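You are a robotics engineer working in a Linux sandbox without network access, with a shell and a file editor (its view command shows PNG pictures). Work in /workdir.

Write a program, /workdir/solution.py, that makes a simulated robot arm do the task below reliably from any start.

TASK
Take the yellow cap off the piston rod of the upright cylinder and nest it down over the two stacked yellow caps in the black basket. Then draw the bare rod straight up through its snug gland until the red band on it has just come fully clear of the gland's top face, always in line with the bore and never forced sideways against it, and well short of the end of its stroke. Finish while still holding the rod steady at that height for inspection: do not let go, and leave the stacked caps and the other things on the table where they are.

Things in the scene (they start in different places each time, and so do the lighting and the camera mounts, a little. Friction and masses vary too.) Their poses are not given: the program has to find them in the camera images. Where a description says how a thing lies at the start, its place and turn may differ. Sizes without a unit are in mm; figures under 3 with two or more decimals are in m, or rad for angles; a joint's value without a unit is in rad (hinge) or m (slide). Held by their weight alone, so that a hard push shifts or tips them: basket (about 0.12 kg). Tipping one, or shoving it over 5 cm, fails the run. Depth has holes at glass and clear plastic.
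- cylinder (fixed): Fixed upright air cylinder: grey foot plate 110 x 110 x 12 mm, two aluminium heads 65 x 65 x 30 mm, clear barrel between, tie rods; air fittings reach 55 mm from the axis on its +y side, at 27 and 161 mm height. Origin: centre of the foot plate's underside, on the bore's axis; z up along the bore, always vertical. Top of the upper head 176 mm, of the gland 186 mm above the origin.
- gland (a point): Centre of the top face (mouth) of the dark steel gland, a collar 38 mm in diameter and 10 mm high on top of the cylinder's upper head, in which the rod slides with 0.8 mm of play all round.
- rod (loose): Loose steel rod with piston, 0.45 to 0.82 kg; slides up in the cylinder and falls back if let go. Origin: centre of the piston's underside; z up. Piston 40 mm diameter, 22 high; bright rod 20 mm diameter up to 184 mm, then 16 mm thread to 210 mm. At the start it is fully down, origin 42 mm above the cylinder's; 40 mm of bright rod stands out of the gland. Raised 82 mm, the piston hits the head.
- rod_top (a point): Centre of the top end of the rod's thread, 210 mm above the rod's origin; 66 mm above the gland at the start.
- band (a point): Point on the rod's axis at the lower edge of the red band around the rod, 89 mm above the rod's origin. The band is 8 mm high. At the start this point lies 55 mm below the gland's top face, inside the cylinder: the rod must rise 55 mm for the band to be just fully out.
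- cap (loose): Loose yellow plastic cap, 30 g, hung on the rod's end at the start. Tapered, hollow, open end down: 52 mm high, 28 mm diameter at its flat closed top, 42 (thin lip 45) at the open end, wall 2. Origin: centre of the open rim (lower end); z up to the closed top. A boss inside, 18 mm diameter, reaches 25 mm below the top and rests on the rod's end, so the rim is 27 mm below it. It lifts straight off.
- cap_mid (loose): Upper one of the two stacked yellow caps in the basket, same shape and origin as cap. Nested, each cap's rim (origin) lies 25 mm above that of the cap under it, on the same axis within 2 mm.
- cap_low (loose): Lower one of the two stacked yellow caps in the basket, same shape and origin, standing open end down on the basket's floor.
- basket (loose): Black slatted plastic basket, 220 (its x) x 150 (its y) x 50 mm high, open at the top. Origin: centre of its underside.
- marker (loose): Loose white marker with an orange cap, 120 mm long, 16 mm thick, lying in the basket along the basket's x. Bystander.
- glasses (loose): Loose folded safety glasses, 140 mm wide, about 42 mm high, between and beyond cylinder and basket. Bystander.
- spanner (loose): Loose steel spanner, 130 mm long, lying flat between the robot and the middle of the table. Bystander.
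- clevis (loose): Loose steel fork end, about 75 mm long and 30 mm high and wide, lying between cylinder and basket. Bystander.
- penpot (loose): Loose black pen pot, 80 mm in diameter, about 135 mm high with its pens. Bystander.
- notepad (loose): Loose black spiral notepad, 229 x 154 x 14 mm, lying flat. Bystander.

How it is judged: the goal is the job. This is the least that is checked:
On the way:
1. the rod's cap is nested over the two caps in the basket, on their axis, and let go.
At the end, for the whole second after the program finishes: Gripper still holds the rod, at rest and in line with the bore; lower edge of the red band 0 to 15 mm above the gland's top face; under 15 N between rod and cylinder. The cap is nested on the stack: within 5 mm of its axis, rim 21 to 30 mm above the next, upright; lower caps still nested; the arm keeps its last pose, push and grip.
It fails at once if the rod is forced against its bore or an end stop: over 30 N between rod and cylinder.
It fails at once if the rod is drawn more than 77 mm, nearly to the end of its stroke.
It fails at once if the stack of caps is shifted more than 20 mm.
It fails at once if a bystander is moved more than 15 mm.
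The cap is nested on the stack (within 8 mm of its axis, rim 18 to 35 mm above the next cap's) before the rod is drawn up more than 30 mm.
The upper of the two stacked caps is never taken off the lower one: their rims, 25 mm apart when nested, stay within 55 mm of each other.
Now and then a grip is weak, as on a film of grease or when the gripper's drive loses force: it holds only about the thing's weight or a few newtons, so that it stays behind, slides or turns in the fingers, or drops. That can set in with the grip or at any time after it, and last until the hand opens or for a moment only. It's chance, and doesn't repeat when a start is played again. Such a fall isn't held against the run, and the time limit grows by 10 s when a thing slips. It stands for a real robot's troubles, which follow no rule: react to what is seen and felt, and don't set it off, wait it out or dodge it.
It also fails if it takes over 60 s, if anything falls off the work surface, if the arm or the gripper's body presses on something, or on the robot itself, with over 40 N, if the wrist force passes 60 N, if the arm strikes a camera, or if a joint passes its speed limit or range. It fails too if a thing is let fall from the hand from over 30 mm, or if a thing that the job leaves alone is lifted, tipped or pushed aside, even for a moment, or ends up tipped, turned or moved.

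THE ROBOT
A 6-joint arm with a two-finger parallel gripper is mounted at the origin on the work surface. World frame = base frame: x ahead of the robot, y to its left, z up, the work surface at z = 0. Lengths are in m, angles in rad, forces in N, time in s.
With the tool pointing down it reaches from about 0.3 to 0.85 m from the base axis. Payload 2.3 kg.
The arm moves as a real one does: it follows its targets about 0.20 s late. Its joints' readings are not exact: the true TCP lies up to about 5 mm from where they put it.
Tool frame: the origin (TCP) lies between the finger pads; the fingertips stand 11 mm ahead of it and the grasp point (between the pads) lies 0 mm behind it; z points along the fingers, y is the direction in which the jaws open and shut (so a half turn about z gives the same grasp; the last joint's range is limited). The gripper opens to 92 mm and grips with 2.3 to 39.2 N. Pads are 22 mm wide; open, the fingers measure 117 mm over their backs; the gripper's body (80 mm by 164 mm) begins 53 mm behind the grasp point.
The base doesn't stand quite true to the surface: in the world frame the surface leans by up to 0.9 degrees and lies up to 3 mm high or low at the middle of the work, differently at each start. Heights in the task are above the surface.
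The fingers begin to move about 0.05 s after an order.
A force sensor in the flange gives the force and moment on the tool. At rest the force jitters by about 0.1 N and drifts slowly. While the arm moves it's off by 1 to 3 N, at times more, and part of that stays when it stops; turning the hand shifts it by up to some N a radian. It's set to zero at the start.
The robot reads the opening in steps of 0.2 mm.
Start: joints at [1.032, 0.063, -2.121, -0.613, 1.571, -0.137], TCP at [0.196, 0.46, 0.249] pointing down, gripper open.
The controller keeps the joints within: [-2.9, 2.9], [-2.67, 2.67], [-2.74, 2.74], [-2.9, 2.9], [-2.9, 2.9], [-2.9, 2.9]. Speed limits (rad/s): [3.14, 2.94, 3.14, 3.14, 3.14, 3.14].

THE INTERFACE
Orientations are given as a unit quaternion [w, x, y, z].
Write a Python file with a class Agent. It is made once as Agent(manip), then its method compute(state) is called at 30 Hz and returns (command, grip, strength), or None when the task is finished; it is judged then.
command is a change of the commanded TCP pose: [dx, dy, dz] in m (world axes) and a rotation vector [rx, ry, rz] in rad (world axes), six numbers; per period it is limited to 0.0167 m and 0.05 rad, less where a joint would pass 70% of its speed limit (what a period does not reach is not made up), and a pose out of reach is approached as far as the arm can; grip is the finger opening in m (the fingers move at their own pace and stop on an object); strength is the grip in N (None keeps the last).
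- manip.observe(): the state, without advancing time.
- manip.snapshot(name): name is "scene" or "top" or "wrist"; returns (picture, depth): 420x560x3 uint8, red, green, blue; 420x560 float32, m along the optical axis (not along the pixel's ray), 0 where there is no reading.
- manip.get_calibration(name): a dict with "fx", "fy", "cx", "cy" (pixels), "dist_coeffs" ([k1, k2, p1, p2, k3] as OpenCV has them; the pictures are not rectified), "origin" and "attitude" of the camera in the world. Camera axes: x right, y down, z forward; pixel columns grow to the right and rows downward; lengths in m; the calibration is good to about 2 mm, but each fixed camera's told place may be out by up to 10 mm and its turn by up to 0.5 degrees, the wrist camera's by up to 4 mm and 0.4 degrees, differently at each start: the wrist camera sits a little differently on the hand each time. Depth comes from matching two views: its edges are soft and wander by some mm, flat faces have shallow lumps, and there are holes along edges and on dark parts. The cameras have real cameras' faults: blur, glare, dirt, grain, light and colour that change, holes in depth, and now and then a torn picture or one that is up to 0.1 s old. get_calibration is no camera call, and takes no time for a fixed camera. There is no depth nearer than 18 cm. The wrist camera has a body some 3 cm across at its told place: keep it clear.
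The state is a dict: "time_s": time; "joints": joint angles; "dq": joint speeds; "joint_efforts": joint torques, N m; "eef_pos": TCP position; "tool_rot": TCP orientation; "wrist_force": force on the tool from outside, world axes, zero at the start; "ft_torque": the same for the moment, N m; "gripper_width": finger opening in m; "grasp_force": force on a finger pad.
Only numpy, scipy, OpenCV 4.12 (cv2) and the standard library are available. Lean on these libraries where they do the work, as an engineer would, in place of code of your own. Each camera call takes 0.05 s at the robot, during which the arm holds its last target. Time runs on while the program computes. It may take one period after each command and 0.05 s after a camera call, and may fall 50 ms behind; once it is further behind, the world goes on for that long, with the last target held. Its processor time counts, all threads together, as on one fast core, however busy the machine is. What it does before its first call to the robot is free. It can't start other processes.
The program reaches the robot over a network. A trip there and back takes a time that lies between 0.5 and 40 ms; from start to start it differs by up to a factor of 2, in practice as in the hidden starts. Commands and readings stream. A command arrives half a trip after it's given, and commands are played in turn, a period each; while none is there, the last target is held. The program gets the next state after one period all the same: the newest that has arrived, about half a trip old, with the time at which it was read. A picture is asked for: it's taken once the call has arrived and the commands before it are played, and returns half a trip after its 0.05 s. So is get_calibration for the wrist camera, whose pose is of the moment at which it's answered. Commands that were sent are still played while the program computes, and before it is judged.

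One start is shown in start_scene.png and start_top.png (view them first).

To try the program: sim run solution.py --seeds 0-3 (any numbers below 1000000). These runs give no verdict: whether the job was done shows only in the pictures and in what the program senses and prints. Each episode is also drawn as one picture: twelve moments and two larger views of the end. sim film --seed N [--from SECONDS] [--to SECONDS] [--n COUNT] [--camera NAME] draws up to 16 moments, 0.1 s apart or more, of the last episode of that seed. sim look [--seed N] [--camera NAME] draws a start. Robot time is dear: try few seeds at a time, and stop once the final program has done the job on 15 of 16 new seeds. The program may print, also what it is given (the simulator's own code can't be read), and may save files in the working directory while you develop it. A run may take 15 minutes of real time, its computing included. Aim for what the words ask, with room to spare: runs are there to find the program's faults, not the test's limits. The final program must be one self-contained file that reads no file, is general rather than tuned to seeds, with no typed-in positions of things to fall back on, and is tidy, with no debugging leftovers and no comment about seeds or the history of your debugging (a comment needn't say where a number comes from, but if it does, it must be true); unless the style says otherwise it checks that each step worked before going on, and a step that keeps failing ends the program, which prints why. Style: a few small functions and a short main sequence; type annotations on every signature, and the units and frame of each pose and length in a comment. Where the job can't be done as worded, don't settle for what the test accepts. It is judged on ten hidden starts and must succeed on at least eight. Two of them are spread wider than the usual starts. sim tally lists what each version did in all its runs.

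View /workdir/start_scene.png

View /workdir/start_top.png

```bash
cd /workdir; ls -la; sim --help; sim run --help; sim look --help; sim film --help; nproc; python3 -c "import cv2,scipy,sys;print(cv2.__version__,scipy.__version__,sys.version)"; python3 -c "import matplotlib"
```

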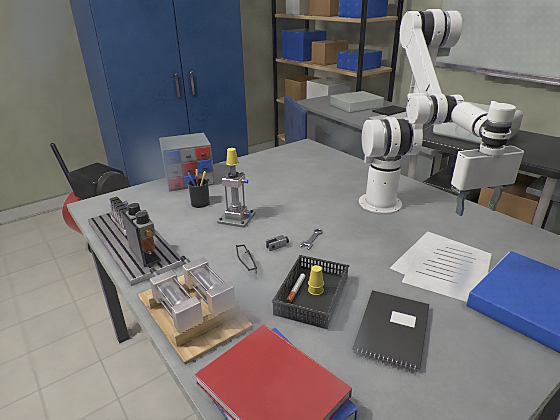

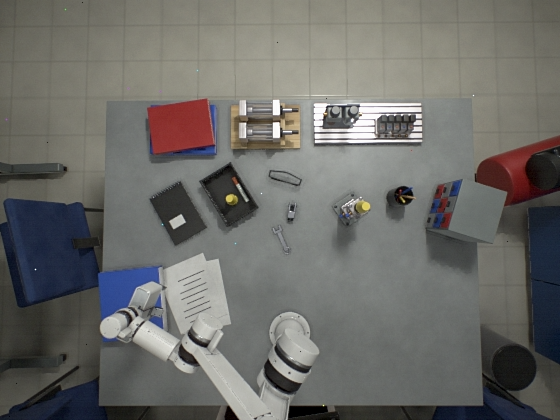

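```text
total 660
drwxr-xr-x  3 agent agent   4096 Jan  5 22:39 .
drwxr-xr-x 23 root  root    4096 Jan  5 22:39 ..
drwxr-xr-x  2 agent agent   4096 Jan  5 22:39 pics
-rw-r--r--  1 agent agent 360713 Jan  1  1970 start_scene.png
-rw-r--r--  1 agent agent 296404 Jan  1  1970 start_top.png
usage: sim [-h] {run,look,film,tally} ...

positional arguments:
  {run,look,film,tally}

options:
  -h, --help            show this help message and exit
usage: sim run [-h] [--seeds SEEDS] [--film] program

positional arguments:
  program

options:
  -h, --help     show this help message and exit
  --seeds SEEDS
  --film
usage: sim look [-h] [--seed SEED] [--camera CAMERA]

options:
  -h, --help       show this help message and exit
  --seed SEED
  --camera CAMERA
usage: sim film [-h] [--seed SEED] [--from START] [--to STOP] [--n N]
                [--camera CAMERA]

options:
  -h, --help       show this help message and exit
  --seed SEED
  --from START
  --to STOP
  --n N
  --camera CAMERA
4
4.12.0 1.16.1 3.13.15 (main, Aug  5 2026, 12:25:43) [GCC 15.3.0]
Traceback (most recent call last):
  File "<string>", line 1, in <module>
    import matplotlib
ModuleNotFoundError: No module named 'matplotlib'
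```

```bash
cd /workdir; mkdir -p d; cat > probe.py <<'E'
import numpy as np, cv2, pickle, time
class Agent:
    def __init__(s, m): s.m=m
    def compute(s, st):
        out={'st':st}
        for n in ['scene','top','wrist']:
            out[n]=(s.m.snapshot(n), s.m.get_calibration(n)); print(n,out[n][1])
        print(st)
        pickle.dump(out,open('d/p_%d.pkl'%int(abs(out['top'][1]['origin'][0])*1e6),'wb'))
        return None
E
time sim run probe.py --seeds 0-3; ls d pics; sim look --seed 5 --camera top
```

```text
seed 0: ran (1.57 s)
  peaks (forces smoothed over 0.04 s; joint_speed as a share of its limit): {'wrist_N': 0.02, 'joint_speed': 0.0}
  printed:
    scene {'fx': 403.15333333333336, 'fy': 403.27583333333337, 'cx': 281.72249999999997, 'cy': 209.98416666666665, 'dist_coeffs': array([0., 0., 0., 0., 0.]), 'origin': array([1.14748324, 0.91048707, 0.80896431]), 'attitude': array([-0.15432522,  0.25789006,  0.83225944, -0.46585476])}
    top {'fx': 307.7666666666667, 'fy': 307.7666666666667, 'cx': 283.56, 'cy': 205.73166666666668, 'dist_coeffs': array([0., 0., 0., 0., 0.]), 'origin': array([0.45851015, 0.01124826, 1.30973409]), 'attitude': array([ 0.02776948, -0.70294403,  0.71031681, -0.02342184])}
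    wrist {'fx': 383.39000000000004, 'fy': 382.375, 'cx': 279.5, 'cy': 209.5, 'dist_coeffs': array([-0.06945,  0.055  ,  0.     ,  0.     ,  0.     ]), 'origin': array([0.2133251, 0.5236661, 0.3893395]), 'attitude': array([ 0.12045912,  0.97241353, -0.19820407, -0.02483293])}
    {'time_s': 0.0, 'joints': array([ 1.03197736,  0.06340669, -2.12148782, -0.61255741,  1.57080032,
           -0.13706266]), 'dq': array([ 9.34084206e-04, -5.54419646e-04, -1.94351471e-03, -3.14748038e-04,
           -1.87341401e-03, -9.36097347e-06]), 'joint_efforts': array([-2.10752057e-02, -1.84207960e+01,  1.36218670e+01, -3.70074714e+00,
           -3.48892083e-03,  5.96096866e-03]), 'eef_pos': array([0.19529305, 0.45978062, 0.24894228]), 'tool_rot': array([ 3.31529768e-04,  8.33976793e-01,  5.51798981e-01, -6.95408171e-04]), 'wrist_force': array([0., 0., 0.]), 'ft_torque': array([-3.03537853e-05, -4.27087456e-04,  2.58349644e-04]), 'grasp_force': 0.0, 'gripper_width': 0.091718}
seed 1: ran (1.6 s)
  peaks (forces smoothed over 0.04 s; joint_speed as a share of its limit): {'wrist_N': 0.01, 'joint_speed': 0.0}
  printed:
    scene {'fx': 403.15333333333336, 'fy': 403.27583333333337, 'cx': 281.72249999999997, 'cy': 209.98416666666665, 'dist_coeffs': array([0., 0., 0., 0., 0.]), 'origin': array([1.16113085, 0.89758266, 0.74826277]), 'attitude': array([-0.16138295,  0.2621047 ,  0.82413283, -0.47545952])}
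    top {'fx': 307.7666666666667, 'fy': 307.7666666666667, 'cx': 283.56, 'cy': 205.73166666666668, 'dist_coeffs': array([0., 0., 0., 0., 0.]), 'origin': array([0.45218691, 0.03535604, 1.3259993 ]), 'attitude': array([ 0.02602893, -0.69949702,  0.71376653, -0.02374346])}
    wrist {'fx': 383.39000000000004, 'fy': 382.375, 'cx': 279.5, 'cy': 209.5, 'dist_coeffs': array([-0.06945,  0.055  ,  0.     ,  0.     ,  0.     ]), 'origin': array([0.21331976, 0.52366642, 0.38933146]), 'attitude': array([ 0.1204636 ,  0.97241364, -0.19820053, -0.02483498])}
    {'time_s': 0.0, 'joints': array([ 1.03201324,  0.06343382, -2.12153534, -0.61258372,  1.57081025,
           -0.13698549]), 'dq': array([-0.00035945,  0.00043361, -0.00167539, -0.000148  ,  0.00215042,
            0.00159154]), 'joint_efforts': array([-1.95818767e-01, -1.81296762e+01,  1.37390490e+01, -3.70861499e+00,
            8.80492743e-03,  1.36079257e-02]), 'eef_pos': array([0.1952676 , 0.45977671, 0.24891199]), 'tool_rot': array([ 3.37549434e-04,  8.33988172e-01,  5.51781748e-01, -7.19322791e-04]), 'wrist_force': array([0., 0., 0.]), 'ft_torque': array([0.00495019, 0.00329993, 0.00186528]), 'grasp_force': 0.0, 'gripper_width': 0.091718}
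seed 2: ran (1.59 s)
  peaks (forces smoothed over 0.04 s; joint_speed as a share of its limit): {'wrist_N': 0.01, 'joint_speed': 0.0}
  printed:
    scene {'fx': 403.15333333333336, 'fy': 403.27583333333337, 'cx': 281.72249999999997, 'cy': 209.98416666666665, 'dist_coeffs': array([0., 0., 0., 0., 0.]), 'origin': array([1.16321627, 0.91840971, 0.79123235]), 'attitude': array([-0.14332239,  0.26876651,  0.82700015, -0.47253995])}
    top {'fx': 307.7666666666667, 'fy': 307.7666666666667, 'cx': 283.56, 'cy': 205.73166666666668, 'dist_coeffs': array([0., 0., 0., 0., 0.]), 'origin': array([0.44713219, 0.03542048, 1.33412459]), 'attitude': array([-0.02433238,  0.71158599, -0.70135161,  0.0340474 ])}
    wrist {'fx': 383.39000000000004, 'fy': 382.375, 'cx': 279.5, 'cy': 209.5, 'dist_coeffs': array([-0.06945,  0.055  ,  0.     ,  0.     ,  0.     ]), 'origin': array([0.21332429, 0.52367143, 0.38933146]), 'attitude': array([ 0.12045897,  0.97241338, -0.19820494, -0.0248327 ])}
    {'time_s': 0.0, 'joints': array([ 1.03204396,  0.06343525, -2.12150805, -0.61255983,  1.5707765 ,
           -0.13696206]), 'dq': array([-0.00061169, -0.00083127,  0.00121448,  0.00093564,  0.00110306,
           -0.00176744]), 'joint_efforts': array([ 1.94839206e-02, -1.85269668e+01,  1.35953086e+01, -3.69872206e+00,
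           -1.37407113e-03, -1.04164543e-02]), 'eef_pos': array([0.19526248, 0.45978397, 0.24891911]), 'tool_rot': array([ 3.52353580e-04,  8.33986153e-01,  5.51784802e-01, -7.11126208e-04]), 'wrist_force': array([0., 0., 0.]), 'ft_torque': array([-7.59909786e-05,  7.19153944e-04,  5.42309280e-04]), 'grasp_force': 0.0, 'gripper_width': 0.091718}
seed 3: ran (1.61 s)
  peaks (forces smoothed over 0.04 s; joint_speed as a share of its limit): {'wrist_N': 0.01, 'joint_speed': 0.0}
  printed:
    scene {'fx': 403.15333333333336, 'fy': 403.27583333333337, 'cx': 281.72249999999997, 'cy': 209.98416666666665, 'dist_coeffs': array([0., 0., 0., 0., 0.]), 'origin': array([1.15409195, 0.90865259, 0.79324456]), 'attitude': array([-0.14183919,  0.26808836,  0.82804512, -0.47154167])}
    top {'fx': 307.7666666666667, 'fy': 307.7666666666667, 'cx': 283.56, 'cy': 205.73166666666668, 'dist_coeffs': array([0., 0., 0., 0., 0.]), 'origin': array([0.44336949, 0.02700275, 1.33134967]), 'attitude': array([-0.02632477,  0.71494738, -0.69844268,  0.01830486])}
    wrist {'fx': 383.39000000000004, 'fy': 382.375, 'cx': 279.5, 'cy': 209.5, 'dist_coeffs': array([-0.06945,  0.055  ,  0.     ,  0.     ,  0.     ]), 'origin': array([0.21333062, 0.52366646, 0.38933874]), 'attitude': array([ 0.12045849,  0.9724126 , -0.19820925, -0.02483092])}
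    {'time_s': 0.0, 'joints': array([ 1.03200737,  0.06342963, -2.12153626, -0.61256387,  1.57084317,
           -0.13700118]), 'dq': array([-0.00106247,  0.00095605,  0.00018813,  0.0012432 , -0.00068748,
           -0.00139444]), 'joint_efforts': array([ 2.28201631e-01, -1.85689864e+01,  1.35824659e+01, -3.68139299e+00,
            1.47895427e-02, -1.77508595e-03]), 'eef_pos': array([0.19526211, 0.45977532, 0.24890944]), 'tool_rot': array([ 3.26290042e-04,  8.33985464e-01,  5.51785829e-01, -7.33924703e-04]), 'wrist_force': array([0., 0., 0.]), 'ft_torque': array([-0.00389701,  0.00061038,  0.00297079]), 'grasp_force': 0.0, 'gripper_width': 0.091718}
4 run
d:
p_443369.pkl
p_447132.pkl
p_452186.pkl
p_458510.pkl

pics:
picture: /workdir/pics/look_1.png

real	0m6.363s
user	0m0.026s
sys	0m0.004s
```

```bash
cd /workdir; cat > v.py <<'E'
import pickle,glob,cv2,numpy as np
rows=[]
for f in sorted(glob.glob('d/p_*.pkl')):
    o=pickle.load(open(f,'rb'))
    rows.append(np.hstack([o[n][0][0][:,:,::-1] for n in ['scene','top','wrist']]))
cv2.imwrite('pics/a.png',np.vstack(rows))
E
python3 v.py; sim tally; ls pics
```

View /workdir/pics/a.png

```text
version 1, probe.py: 4 runs, on seeds 0-3; peak wrist force 0 N, highest fall 0 mm, largest shift of a thing to be left alone 0 mm
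The program as it stands hasn't run.
a.png
look_1.png
```

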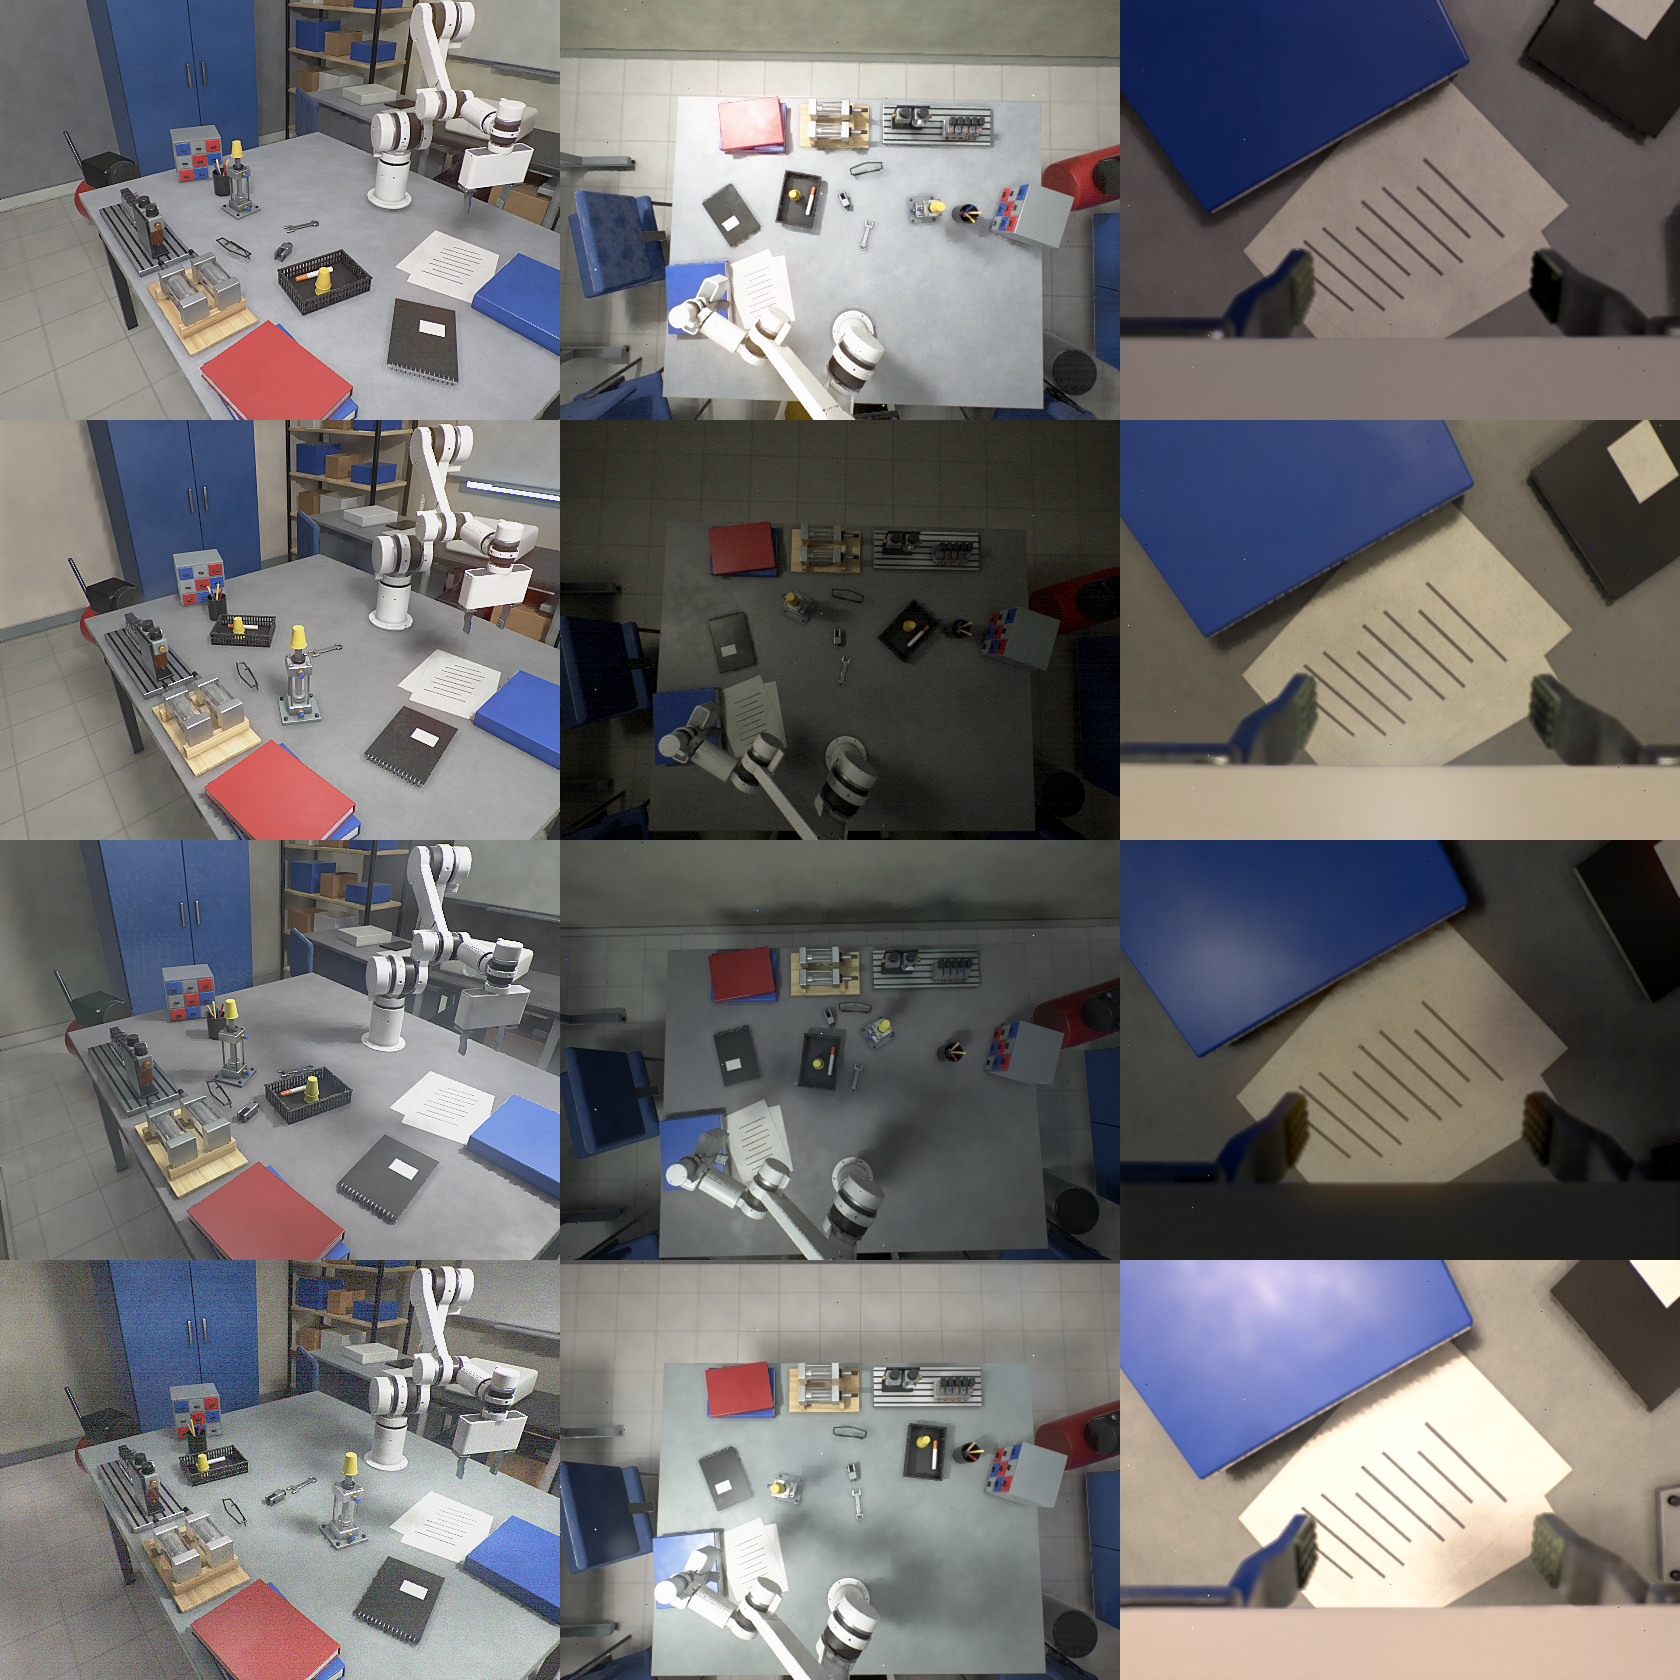

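```bash
cd /workdir; cat > v2.py <<'E'
import pickle,glob,cv2,numpy as np
from scipy.spatial.transform import Rotation as Ro
rows=[]
np.set_printoptions(precision=3,suppress=True)
for f in sorted(glob.glob('d/p_*.pkl')):
    o=pickle.load(open(f,'rb'));r=[]
    for n in ['scene','top']:
        (im,d),c=o[n]
        R=Ro.from_quat(c['attitude'],scalar_first=True).as_matrix()
        v,u=np.mgrid[:420,:560]
        P=np.dstack([(u-c['cx'])/c['fx']*d,(v-c['cy'])/c['fy']*d,d])@R.T+c['origin']
        hsv=cv2.cvtColor(cv2.GaussianBlur(im,(3,3),0),cv2.COLOR_RGB2HSV)
        m=cv2.inRange(hsv,(20,100,35),(38,255,255))
        k,l,s,ce=cv2.connectedComponentsWithStats(m)
        T=P[(d>0)&(abs(P[...,2])<.025)&(P[...,0]>.15)&(P[...,0]<.75)&(abs(P[...,1])<.5)]
        for i in range(4):
            A=np.c_[T[:,:2],np.ones(len(T))];co=np.linalg.lstsq(A,T[:,2],rcond=None)[0];e=T[:,2]-A@co;T=T[abs(e)<2*e.std()]
        print(f,n,'plane',co*1000,e.std())
        for i in range(1,k):
            if s[i,4]<12: continue
            q=P[(l==i)&(d>0)]
            print('  ',s[i],len(q),np.median(q,0) if len(q) else None,np.percentile(q[:,2],[10,90]) if len(q) else None,np.median(hsv[l==i],0))
        r+= [cv2.applyColorMap(np.uint8(np.clip(P[...,2]*800+20,0,255)),cv2.COLORMAP_TURBO)*(d>0)[...,None].astype('u1')]
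    rows.append(np.hstack(r))
    st=o['st'];c=o['wrist'][1];Rt=Ro.from_quat(st['tool_rot'],scalar_first=True)
    print(Rt.inv().apply(c['origin']-st['eef_pos']),(Rt.inv()*Ro.from_quat(c['attitude'],scalar_first=True)).as_matrix())
cv2.imwrite('pics/a.png',np.vstack(rows[:2]))
E
python3 v2.py
```

View /workdir/pics/a.png

```text
d/p_443369.pkl scene plane [ 17.467   2.015 -15.9  ] 0.00304365015067266
   [232 141  11  17 154] 112 [ 0.525 -0.281  0.24 ] [0.214 0.261] [ 24. 141. 223.]
   [315 267  17  28 345] 275 [0.579 0.267 0.038] [0.016 0.067] [ 22. 147. 208.]
d/p_443369.pkl top plane [13.823 -0.486 -7.265] 0.0029827930304315515
   [229 190  12  11  70] 66 [0.558 0.241 0.038] [0.012 0.065] [ 22. 129. 138.]
   [370 203  14  10 101] 98 [ 0.513 -0.281  0.257] [0.221 0.279] [ 26. 121. 248.]
   [407 215   8   7  28] 28 [ 0.483 -0.471  0.073] [0.052 0.098] [ 21.  123.5 151.5]
   [225 401  27  19 380] 340 [-0.685  0.313 -0.596] [-0.606 -0.567] [ 21. 195.  94.]
[ 0.066 -0.008 -0.141] [[-0.    -0.97  -0.243]
 [ 1.    -0.    -0.   ]
 [ 0.    -0.243  0.97 ]]
d/p_447132.pkl scene plane [  0.536  19.8   -12.7  ] 0.0030823991059950777
   [216 166   3  14  23] 13 [ 0.52  -0.468  0.071] [0.064 0.076] [ 24. 120. 182.]
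   [233 196  12  18 159] 149 [ 0.551 -0.244  0.034] [0.016 0.051] [ 24. 146. 208.]
   [290 206  16  23 279] 225 [0.631 0.219 0.241] [0.221 0.266] [ 26. 134. 232.]
   [237 216   8   2  13] 4 [ 0.572 -0.203  0.015] [0.013 0.018] [ 23. 107. 130.]
d/p_447132.pkl top plane [ 7.047 12.281 -5.802] 0.002938409940282003
   [233 111   7  21  98] 98 [0.927 0.232 0.015] [0.011 0.019] [ 21. 104. 111.]
   [241 117  59  19 372] 344 [0.91  0.021 0.022] [0.014 0.063] [ 21. 116.  59.]
   [264 139  36  14 265] 261 [0.81  0.015 0.014] [0.008 0.038] [ 21. 110.  64.]
   [233 140  16  11  80] 80 [0.81  0.22  0.017] [0.013 0.047] [ 20. 106. 107.]
   [283 140   5   5  15] 15 [0.828 0.016 0.049] [0.03  0.059] [ 20. 134.  42.]
   [248 145  12   8  41] 41 [0.803 0.146 0.013] [0.009 0.017] [ 20. 105.  61.]
   [225 172  14  14 125] 115 [0.63  0.205 0.259] [0.209 0.28 ] [ 24. 153.  79.]
   [343 200  13  12 120] 117 [ 0.56  -0.254  0.044] [0.011 0.072] [ 24.  172.   73.5]
   [401 209  11   7  35] 22 [ 0.533 -0.487  0.052] [0.019 0.089] [ 23. 148.  56.]
[ 0.066 -0.008 -0.141] [[-0.    -0.97  -0.243]
 [ 1.    -0.    -0.   ]
 [ 0.    -0.243  0.97 ]]
d/p_452186.pkl scene plane [-11.748   4.504  -6.393] 0.003601355030307434
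   [224 160  13  19 183] 137 [ 0.618 -0.117  0.235] [0.212 0.256] [ 28. 128. 182.]
   [213 163   3  15  31] 17 [ 0.515 -0.435  0.079] [0.072 0.082] [ 27. 114. 164.]
   [305 236  14  26 205] 181 [0.487 0.144 0.027] [0.008 0.057] [ 28. 110. 139.]
d/p_452186.pkl top plane [-15.231   8.08    4.493] 0.0030582428045115803
   [318 181  12  11  89] 85 [ 0.595 -0.102  0.255] [0.222 0.273] [ 30. 127. 151.]
   [392 210  11   5  37] 26 [ 0.505 -0.429  0.078] [0.046 0.094] [ 29. 122.  67.]
   [254 219   9   9  63] 61 [0.472 0.144 0.065] [0.041 0.076] [ 30. 115. 132.]
[ 0.066 -0.008 -0.141] [[-0.    -0.97  -0.243]
 [ 1.    -0.    -0.   ]
 [ 0.    -0.243  0.97 ]]
d/p_458510.pkl scene plane [-7.092 14.045 10.728] 0.002658867193365679
   [191 159   5  16  23] 14 [ 0.584 -0.494  0.092] [0.088 0.097] [ 27. 112. 158.]
   [343 193  14  22 216] 188 [0.455 0.254 0.263] [0.241 0.281] [ 27. 115. 202.]
   [197 194  13  18 151] 133 [ 0.64  -0.304  0.051] [0.035 0.074] [ 27. 131. 194.]
   [152 221   4   5  13] 13 [ 0.873 -0.141  0.137] [0.132 0.143] [ 20. 127. 147.]
d/p_458510.pkl top plane [-1.742  9.948 10.087] 0.0028415517644044346
   [355 175  17  13 160] 146 [ 0.647 -0.306  0.036] [0.012 0.082] [ 27. 125. 181.]
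   [409 189  12   5  48] 43 [ 0.601 -0.51   0.075] [0.056 0.095] [ 26.  124.  127.5]
   [218 225   4   7  17] 17 [0.461 0.235 0.262] [0.248 0.275] [ 28. 104. 152.]
[ 0.066 -0.008 -0.14 ] [[-0.    -0.97  -0.243]
 [ 1.    -0.    -0.   ]
 [ 0.    -0.243  0.97 ]]
```

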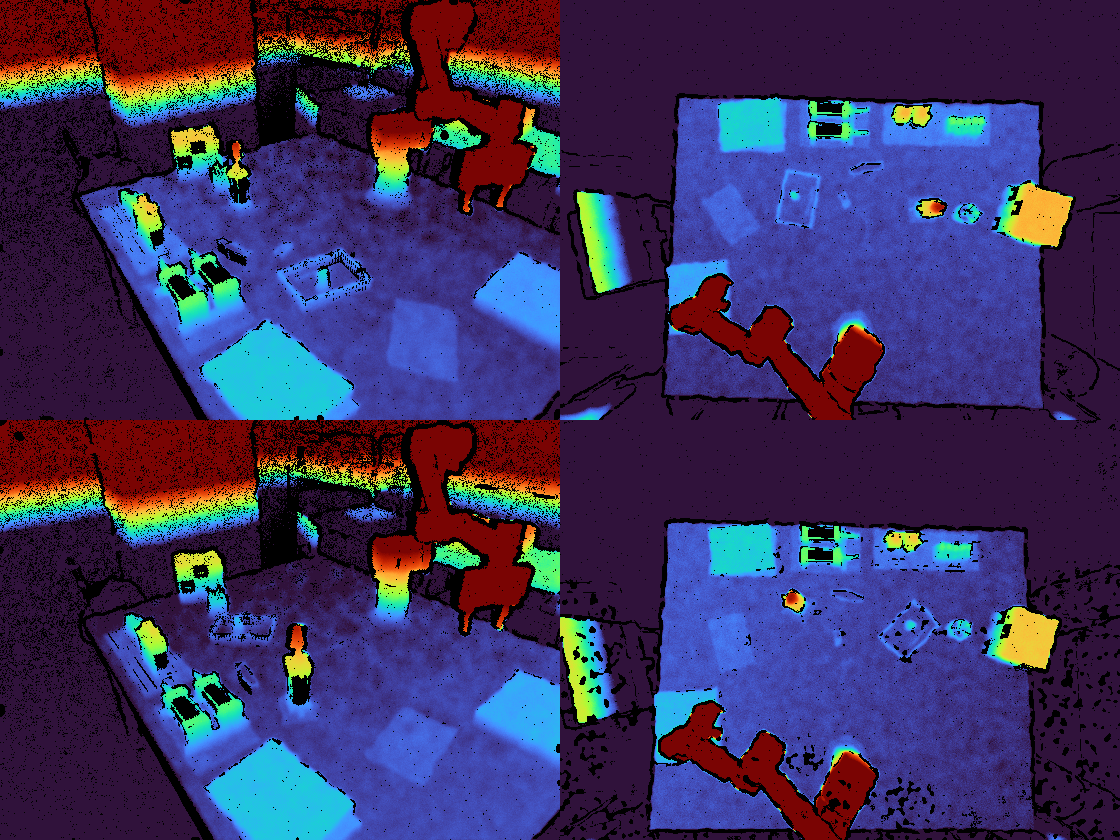

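```bash
cd /workdir; cat > probe2.py <<'E'
import numpy as np, cv2, pickle
from scipy.spatial.transform import Rotation as Ro
np.set_printoptions(precision=4,suppress=True)
def down(h,t=0): return Ro.from_euler('z',h)*Ro.from_euler('y',t)*Ro.from_euler('x',np.pi)
def cloud(d,c):
    v,u=np.mgrid[:420,:560]
    K=np.array([[c['fx'],0,c['cx']],[0,c['fy'],c['cy']],[0,0,1]])
    xy=cv2.undistortPoints(np.dstack([u,v]).reshape(-1,1,2).astype('f4'),K,c['dist_coeffs']).reshape(420,560,2)
    return (np.dstack([xy,np.ones((420,560))])*d[...,None])@Ro.from_quat(c['attitude'],scalar_first=True).as_matrix().T+c['origin']
def blobs(im,d,c):
    P=cloud(d,c)
    m=cv2.inRange(cv2.cvtColor(cv2.GaussianBlur(im,(3,3),0),cv2.COLOR_RGB2HSV),(19,80,35),(38,255,255))
    k,l,s,_=cv2.connectedComponentsWithStats(m)
    return sorted([P[(l==i)&(d>0)] for i in range(1,k) if s[i,4]>40],key=len)[::-1]
class Agent:
    def __init__(s,m): s.m=m; s.g=None; s.log=[]; s.shots=[]; s.grip=.092; s.f=20
    def compute(s,st):
        s.st=st
        if s.g is None:
            s.p=st['eef_pos'].copy(); s.R=Ro.from_quat(st['tool_rot'],scalar_first=True); s.g=s.main(); s.tag=''
        s.log.append((s.tag,s.p.copy(),st))
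        c=next(s.g,None)
        if c is None:
            pickle.dump((s.log,s.shots),open('d/q_%d.pkl'%int(s.m.get_calibration('top')['origin'][0]*1e6),'wb')); return None
        return c,s.grip,s.f
    def step(s,p,R):
        c=np.r_[p-s.p,(R*s.R.inv()).as_rotvec()]; s.p=p.copy(); s.R=R; yield c
    def wait(s,t):
        for i in range(int(t*30)): yield np.zeros(6)
    def move(s,p,R=None,v=.35,w=1.3):
        R=s.R if R is None else R; p0,R0=s.p,s.R; rv=(R*R0.inv()).as_rotvec(); p=np.array(p)
        n=int(max(np.linalg.norm(p-p0)/v,np.linalg.norm(rv)/w,.15)*1.57*30)+1
        for i in range(1,n+1):
            a=.5-.5*np.cos(np.pi*i/n); yield from s.step(p0+a*(p-p0),Ro.from_rotvec(a*rv)*R0)
    def snap(s,n,tag):
        im,d=s.m.snapshot(n); c=s.m.get_calibration(n); s.shots.append((tag,n,im,d,c,s.m.observe())); return im,d,c
    def top(s,tag,near):
        yield from s.wait(.5)
        b=[q for q in blobs(*s.snap('wrist',tag)) if len(q)>200]
        q=min(b,key=lambda q:np.linalg.norm(np.median(q,0)-near)); z=np.percentile(q[:,2],85); q=q[q[:,2]>z-.004]
        r=np.r_[q[:,:2].mean(0),np.median(q[:,2])]; print(tag,r,s.st['time_s'],'track',s.st['eef_pos']-s.p,s.st['joints']); return r
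    def main(s):
        Z=np.array([0,0,1.])
        s.snap('top','start')
        b=[np.median(q,0) for q in blobs(*s.snap('scene','start')) if len(q)>30]
        b=[q for q in b if .3<q[0]<.76 and abs(q[1])<.42]
        cap=[q for q in b if .19<q[2]<.3][0]; stk=[q for q in b if q[2]<.1][0]; cap[2]=.277; stk[2]=.08
        h=np.arctan2(stk[1],stk[0])
        yield from s.move([stk[0],stk[1],.36],down(h)) if cap[1]<stk[1] else s.move(s.p+.11*Z)
        yield from s.move([stk[0],stk[1],.36],down(h))
        yield from s.top('stk_hi',stk)
        yield from s.move(stk+.07*Z); s1=yield from s.top('stk',stk)
        yield from s.move([stk[0],stk[1],.35])
        hc=np.arctan2(cap[1],cap[0])
        yield from s.move(cap+.07*Z,down(hc+1.57)); a=yield from s.top('capA',cap)
        yield from s.move(cap+.07*Z,down(hc)); c0=yield from s.top('cap0',cap)
        yield from s.move(cap+.07*Z,down(hc-1.57)); b=yield from s.top('capB',cap)
        cap=(a+b)/2; off=down(hc).inv().apply(cap-c0); stk=s1+down(h).apply(off); print('off',off)
        yield from s.move(cap+.04*Z,down(hc)); yield from s.move(cap-.02*Z,v=.15); yield from s.wait(.4); s.snap('wrist','pre')
        s.tag='close'; s.grip=0; s.f=12; yield from s.wait(1.2); s.snap('wrist','closed')
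        s.tag='lift'; yield from s.move(cap+.05*Z,v=.15); yield from s.wait(.3); s.snap('wrist','held')
        s.tag='carry'; yield from s.move([stk[0],stk[1],s.p[2]],down(h)); yield from s.move(stk+.05*Z); yield from s.wait(.4); s.snap('wrist','above')
        s.tag='nest'; f0=s.st['wrist_force']
        while s.p[2]>stk[2]-.003 and s.st['wrist_force'][2]-f0[2]<3: yield from s.step(s.p-(.0015 if s.p[2]>stk[2]+.014 else .0004)*Z,s.R)
        yield from s.wait(.4); s.grip=.07; yield from s.wait(.6); s.tag='up'
        yield from s.move(stk+.095*Z); yield from s.top('nested',stk)
        yield from s.move([stk[0],stk[1],.32]); yield from s.move(cap+.04*Z,down(hc)); yield from s.wait(.5); s.snap('wrist','rod')
        s.grip=.04
        yield from s.move(cap-.064*Z,v=.15); yield from s.wait(.5); s.snap('wrist','rodpre'); f0=s.st['wrist_force']
        s.tag='rodclose'; s.grip=0; s.f=5
        for i in range(60):
            if i==35: s.f=39
            e=s.st['wrist_force']-f0; e[2]=0
            yield from s.step(s.p+np.clip(e*2e-5,-.0003,.0003),s.R)
        s.snap('wrist','rodheld'); s.tag='draw'
        for i in range(90):
            e=s.st['wrist_force']-f0; e[2]=0
            yield from s.step(s.p+np.clip(e*1e-5,-.0003,.0003)+Z*.062/90,s.R)
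        s.tag='hold'; yield from s.wait(.7); s.snap('wrist','drawn'); s.snap('scene','drawn')
E
time sim run probe2.py --seeds 0-2
```

```text
seed 0: ran (41.57 s)
  peaks (forces smoothed over 0.04 s; joint_speed as a share of its limit): {'wrist_N': 11.37, 'joint_speed': 0.41}
  printed:
    stk_hi [ 0.6452 -0.3212  0.0858] 5.15 track [0.     0.0008 0.0009] [-0.5442  0.5051 -1.1524 -0.0885  1.5708 -0.0957]
    stk [ 0.654  -0.3224  0.081 ] 6.725 track [0.0007 0.0001 0.0025] [-0.5445  0.7167 -1.4996 -0.6495  1.5708 -0.0956]
    capA [0.456  0.2447 0.2855] 11.3 track [0.0003 0.     0.0005] [ 0.3774  0.0005 -1.8445 -0.2742  1.5722 -1.7009]
    cap0 [0.456  0.2424 0.2853] 13.8083 track [0.0004 0.0005 0.0006] [ 0.3786  0.0008 -1.8451 -0.2766  1.5709 -0.131 ]
    capB [0.4544 0.2425 0.2853] 16.3167 track [0.0002 0.0004 0.0007] [ 0.3792  0.0005 -1.8444 -0.2746  1.5694  1.4397]
    off [-0.     -0.0014 -0.0001]
    nested [ 0.6487 -0.3212  0.1098] 28.4583 track [-0.0001  0.0004 -0.0016] [-0.5494  0.7237 -1.3989 -0.5509  1.5707 -0.1004]
seed 1: ran (36.6 s, 0.07 s of it while the program computed)
  peaks (forces smoothed over 0.04 s; joint_speed as a share of its limit): {'wrist_N': 17.3, 'joint_speed': 0.55}
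  printed:
    stk_hi [0.4824 0.1329 0.0842] 2.9583 track [0.0001 0.0005 0.0005] [ 0.145  -0.0463 -1.8489 -0.2332  1.5708 -0.1338]
    stk [0.4811 0.1337 0.0837] 4.5583 track [0.0009 0.0005 0.0022] [ 0.1448  0.3182 -2.2276 -0.9792  1.5708 -0.1338]
    capA [ 0.6058 -0.1239  0.2788] 7.4583 track [-0.0002  0.001   0.0006] [-0.2927  0.2788 -1.5201 -0.2282  1.5722 -1.6777]
    cap0 [ 0.6086 -0.1229  0.2787] 9.9917 track [0.0003 0.0001 0.0005] [-0.2935  0.2802 -1.5195 -0.23    1.5709 -0.109 ]
    capB [ 0.6101 -0.1258  0.2787] 12.525 track [0.0002 0.0004 0.0007] [-0.2926  0.2802 -1.5184 -0.2281  1.5693  1.4615]
    off [-0.0004  0.002  -0.    ]
    nested [0.4812 0.1335 0.1094] 24.6917 track [-0.0009  0.0003 -0.0024] [ 0.1304  0.2248 -2.2338 -0.884   1.5709 -0.1482]
seed 2: ran (41.31 s, 0.05 s of it while the program computed)
  peaks (forces smoothed over 0.04 s; joint_speed as a share of its limit): {'wrist_N': 13.81, 'joint_speed': 0.41}
  printed:
    stk_hi [ 0.5494 -0.2685  0.0785] 4.7167 track [0.0001 0.0008 0.0008] [-0.5289  0.2119 -1.5649 -0.2079  1.5708 -0.1125]
    stk [ 0.5493 -0.2668  0.0786] 6.3083 track [0.0008 0.0001 0.0023] [-0.5292  0.5021 -1.9065 -0.8418  1.5708 -0.1123]
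    capA [0.6284 0.2033 0.2797] 10.6583 track [0.0001 0.     0.0007] [ 0.2334  0.3928 -1.3619 -0.184   1.5722 -1.6721]
    cap0 [0.6264 0.2016 0.2797] 13.175 track [0.0003 0.0004 0.0003] [ 0.2344  0.3935 -1.3626 -0.1862  1.5709 -0.1024]
    capB [0.6248 0.203  0.2796] 15.7 track [0.0002 0.0004 0.001 ] [ 0.2349  0.3929 -1.3612 -0.1843  1.5693  1.4681]
    off [ 0.0007 -0.0014  0.    ]
    nested [ 0.5486 -0.2668  0.1042] 28.6583 track [-0.0007  0.001  -0.0027] [-0.5611  0.4724 -1.8679 -0.7659  1.5708 -0.1439]
seed 0 drawn, picture: /workdir/pics/film_7_0.png
seed 1 drawn, picture: /workdir/pics/film_7_1.png
seed 2 drawn, picture: /workdir/pics/film_7_2.png
3 run

real	1m8.902s
user	0m0.022s
sys	0m0.013s
```

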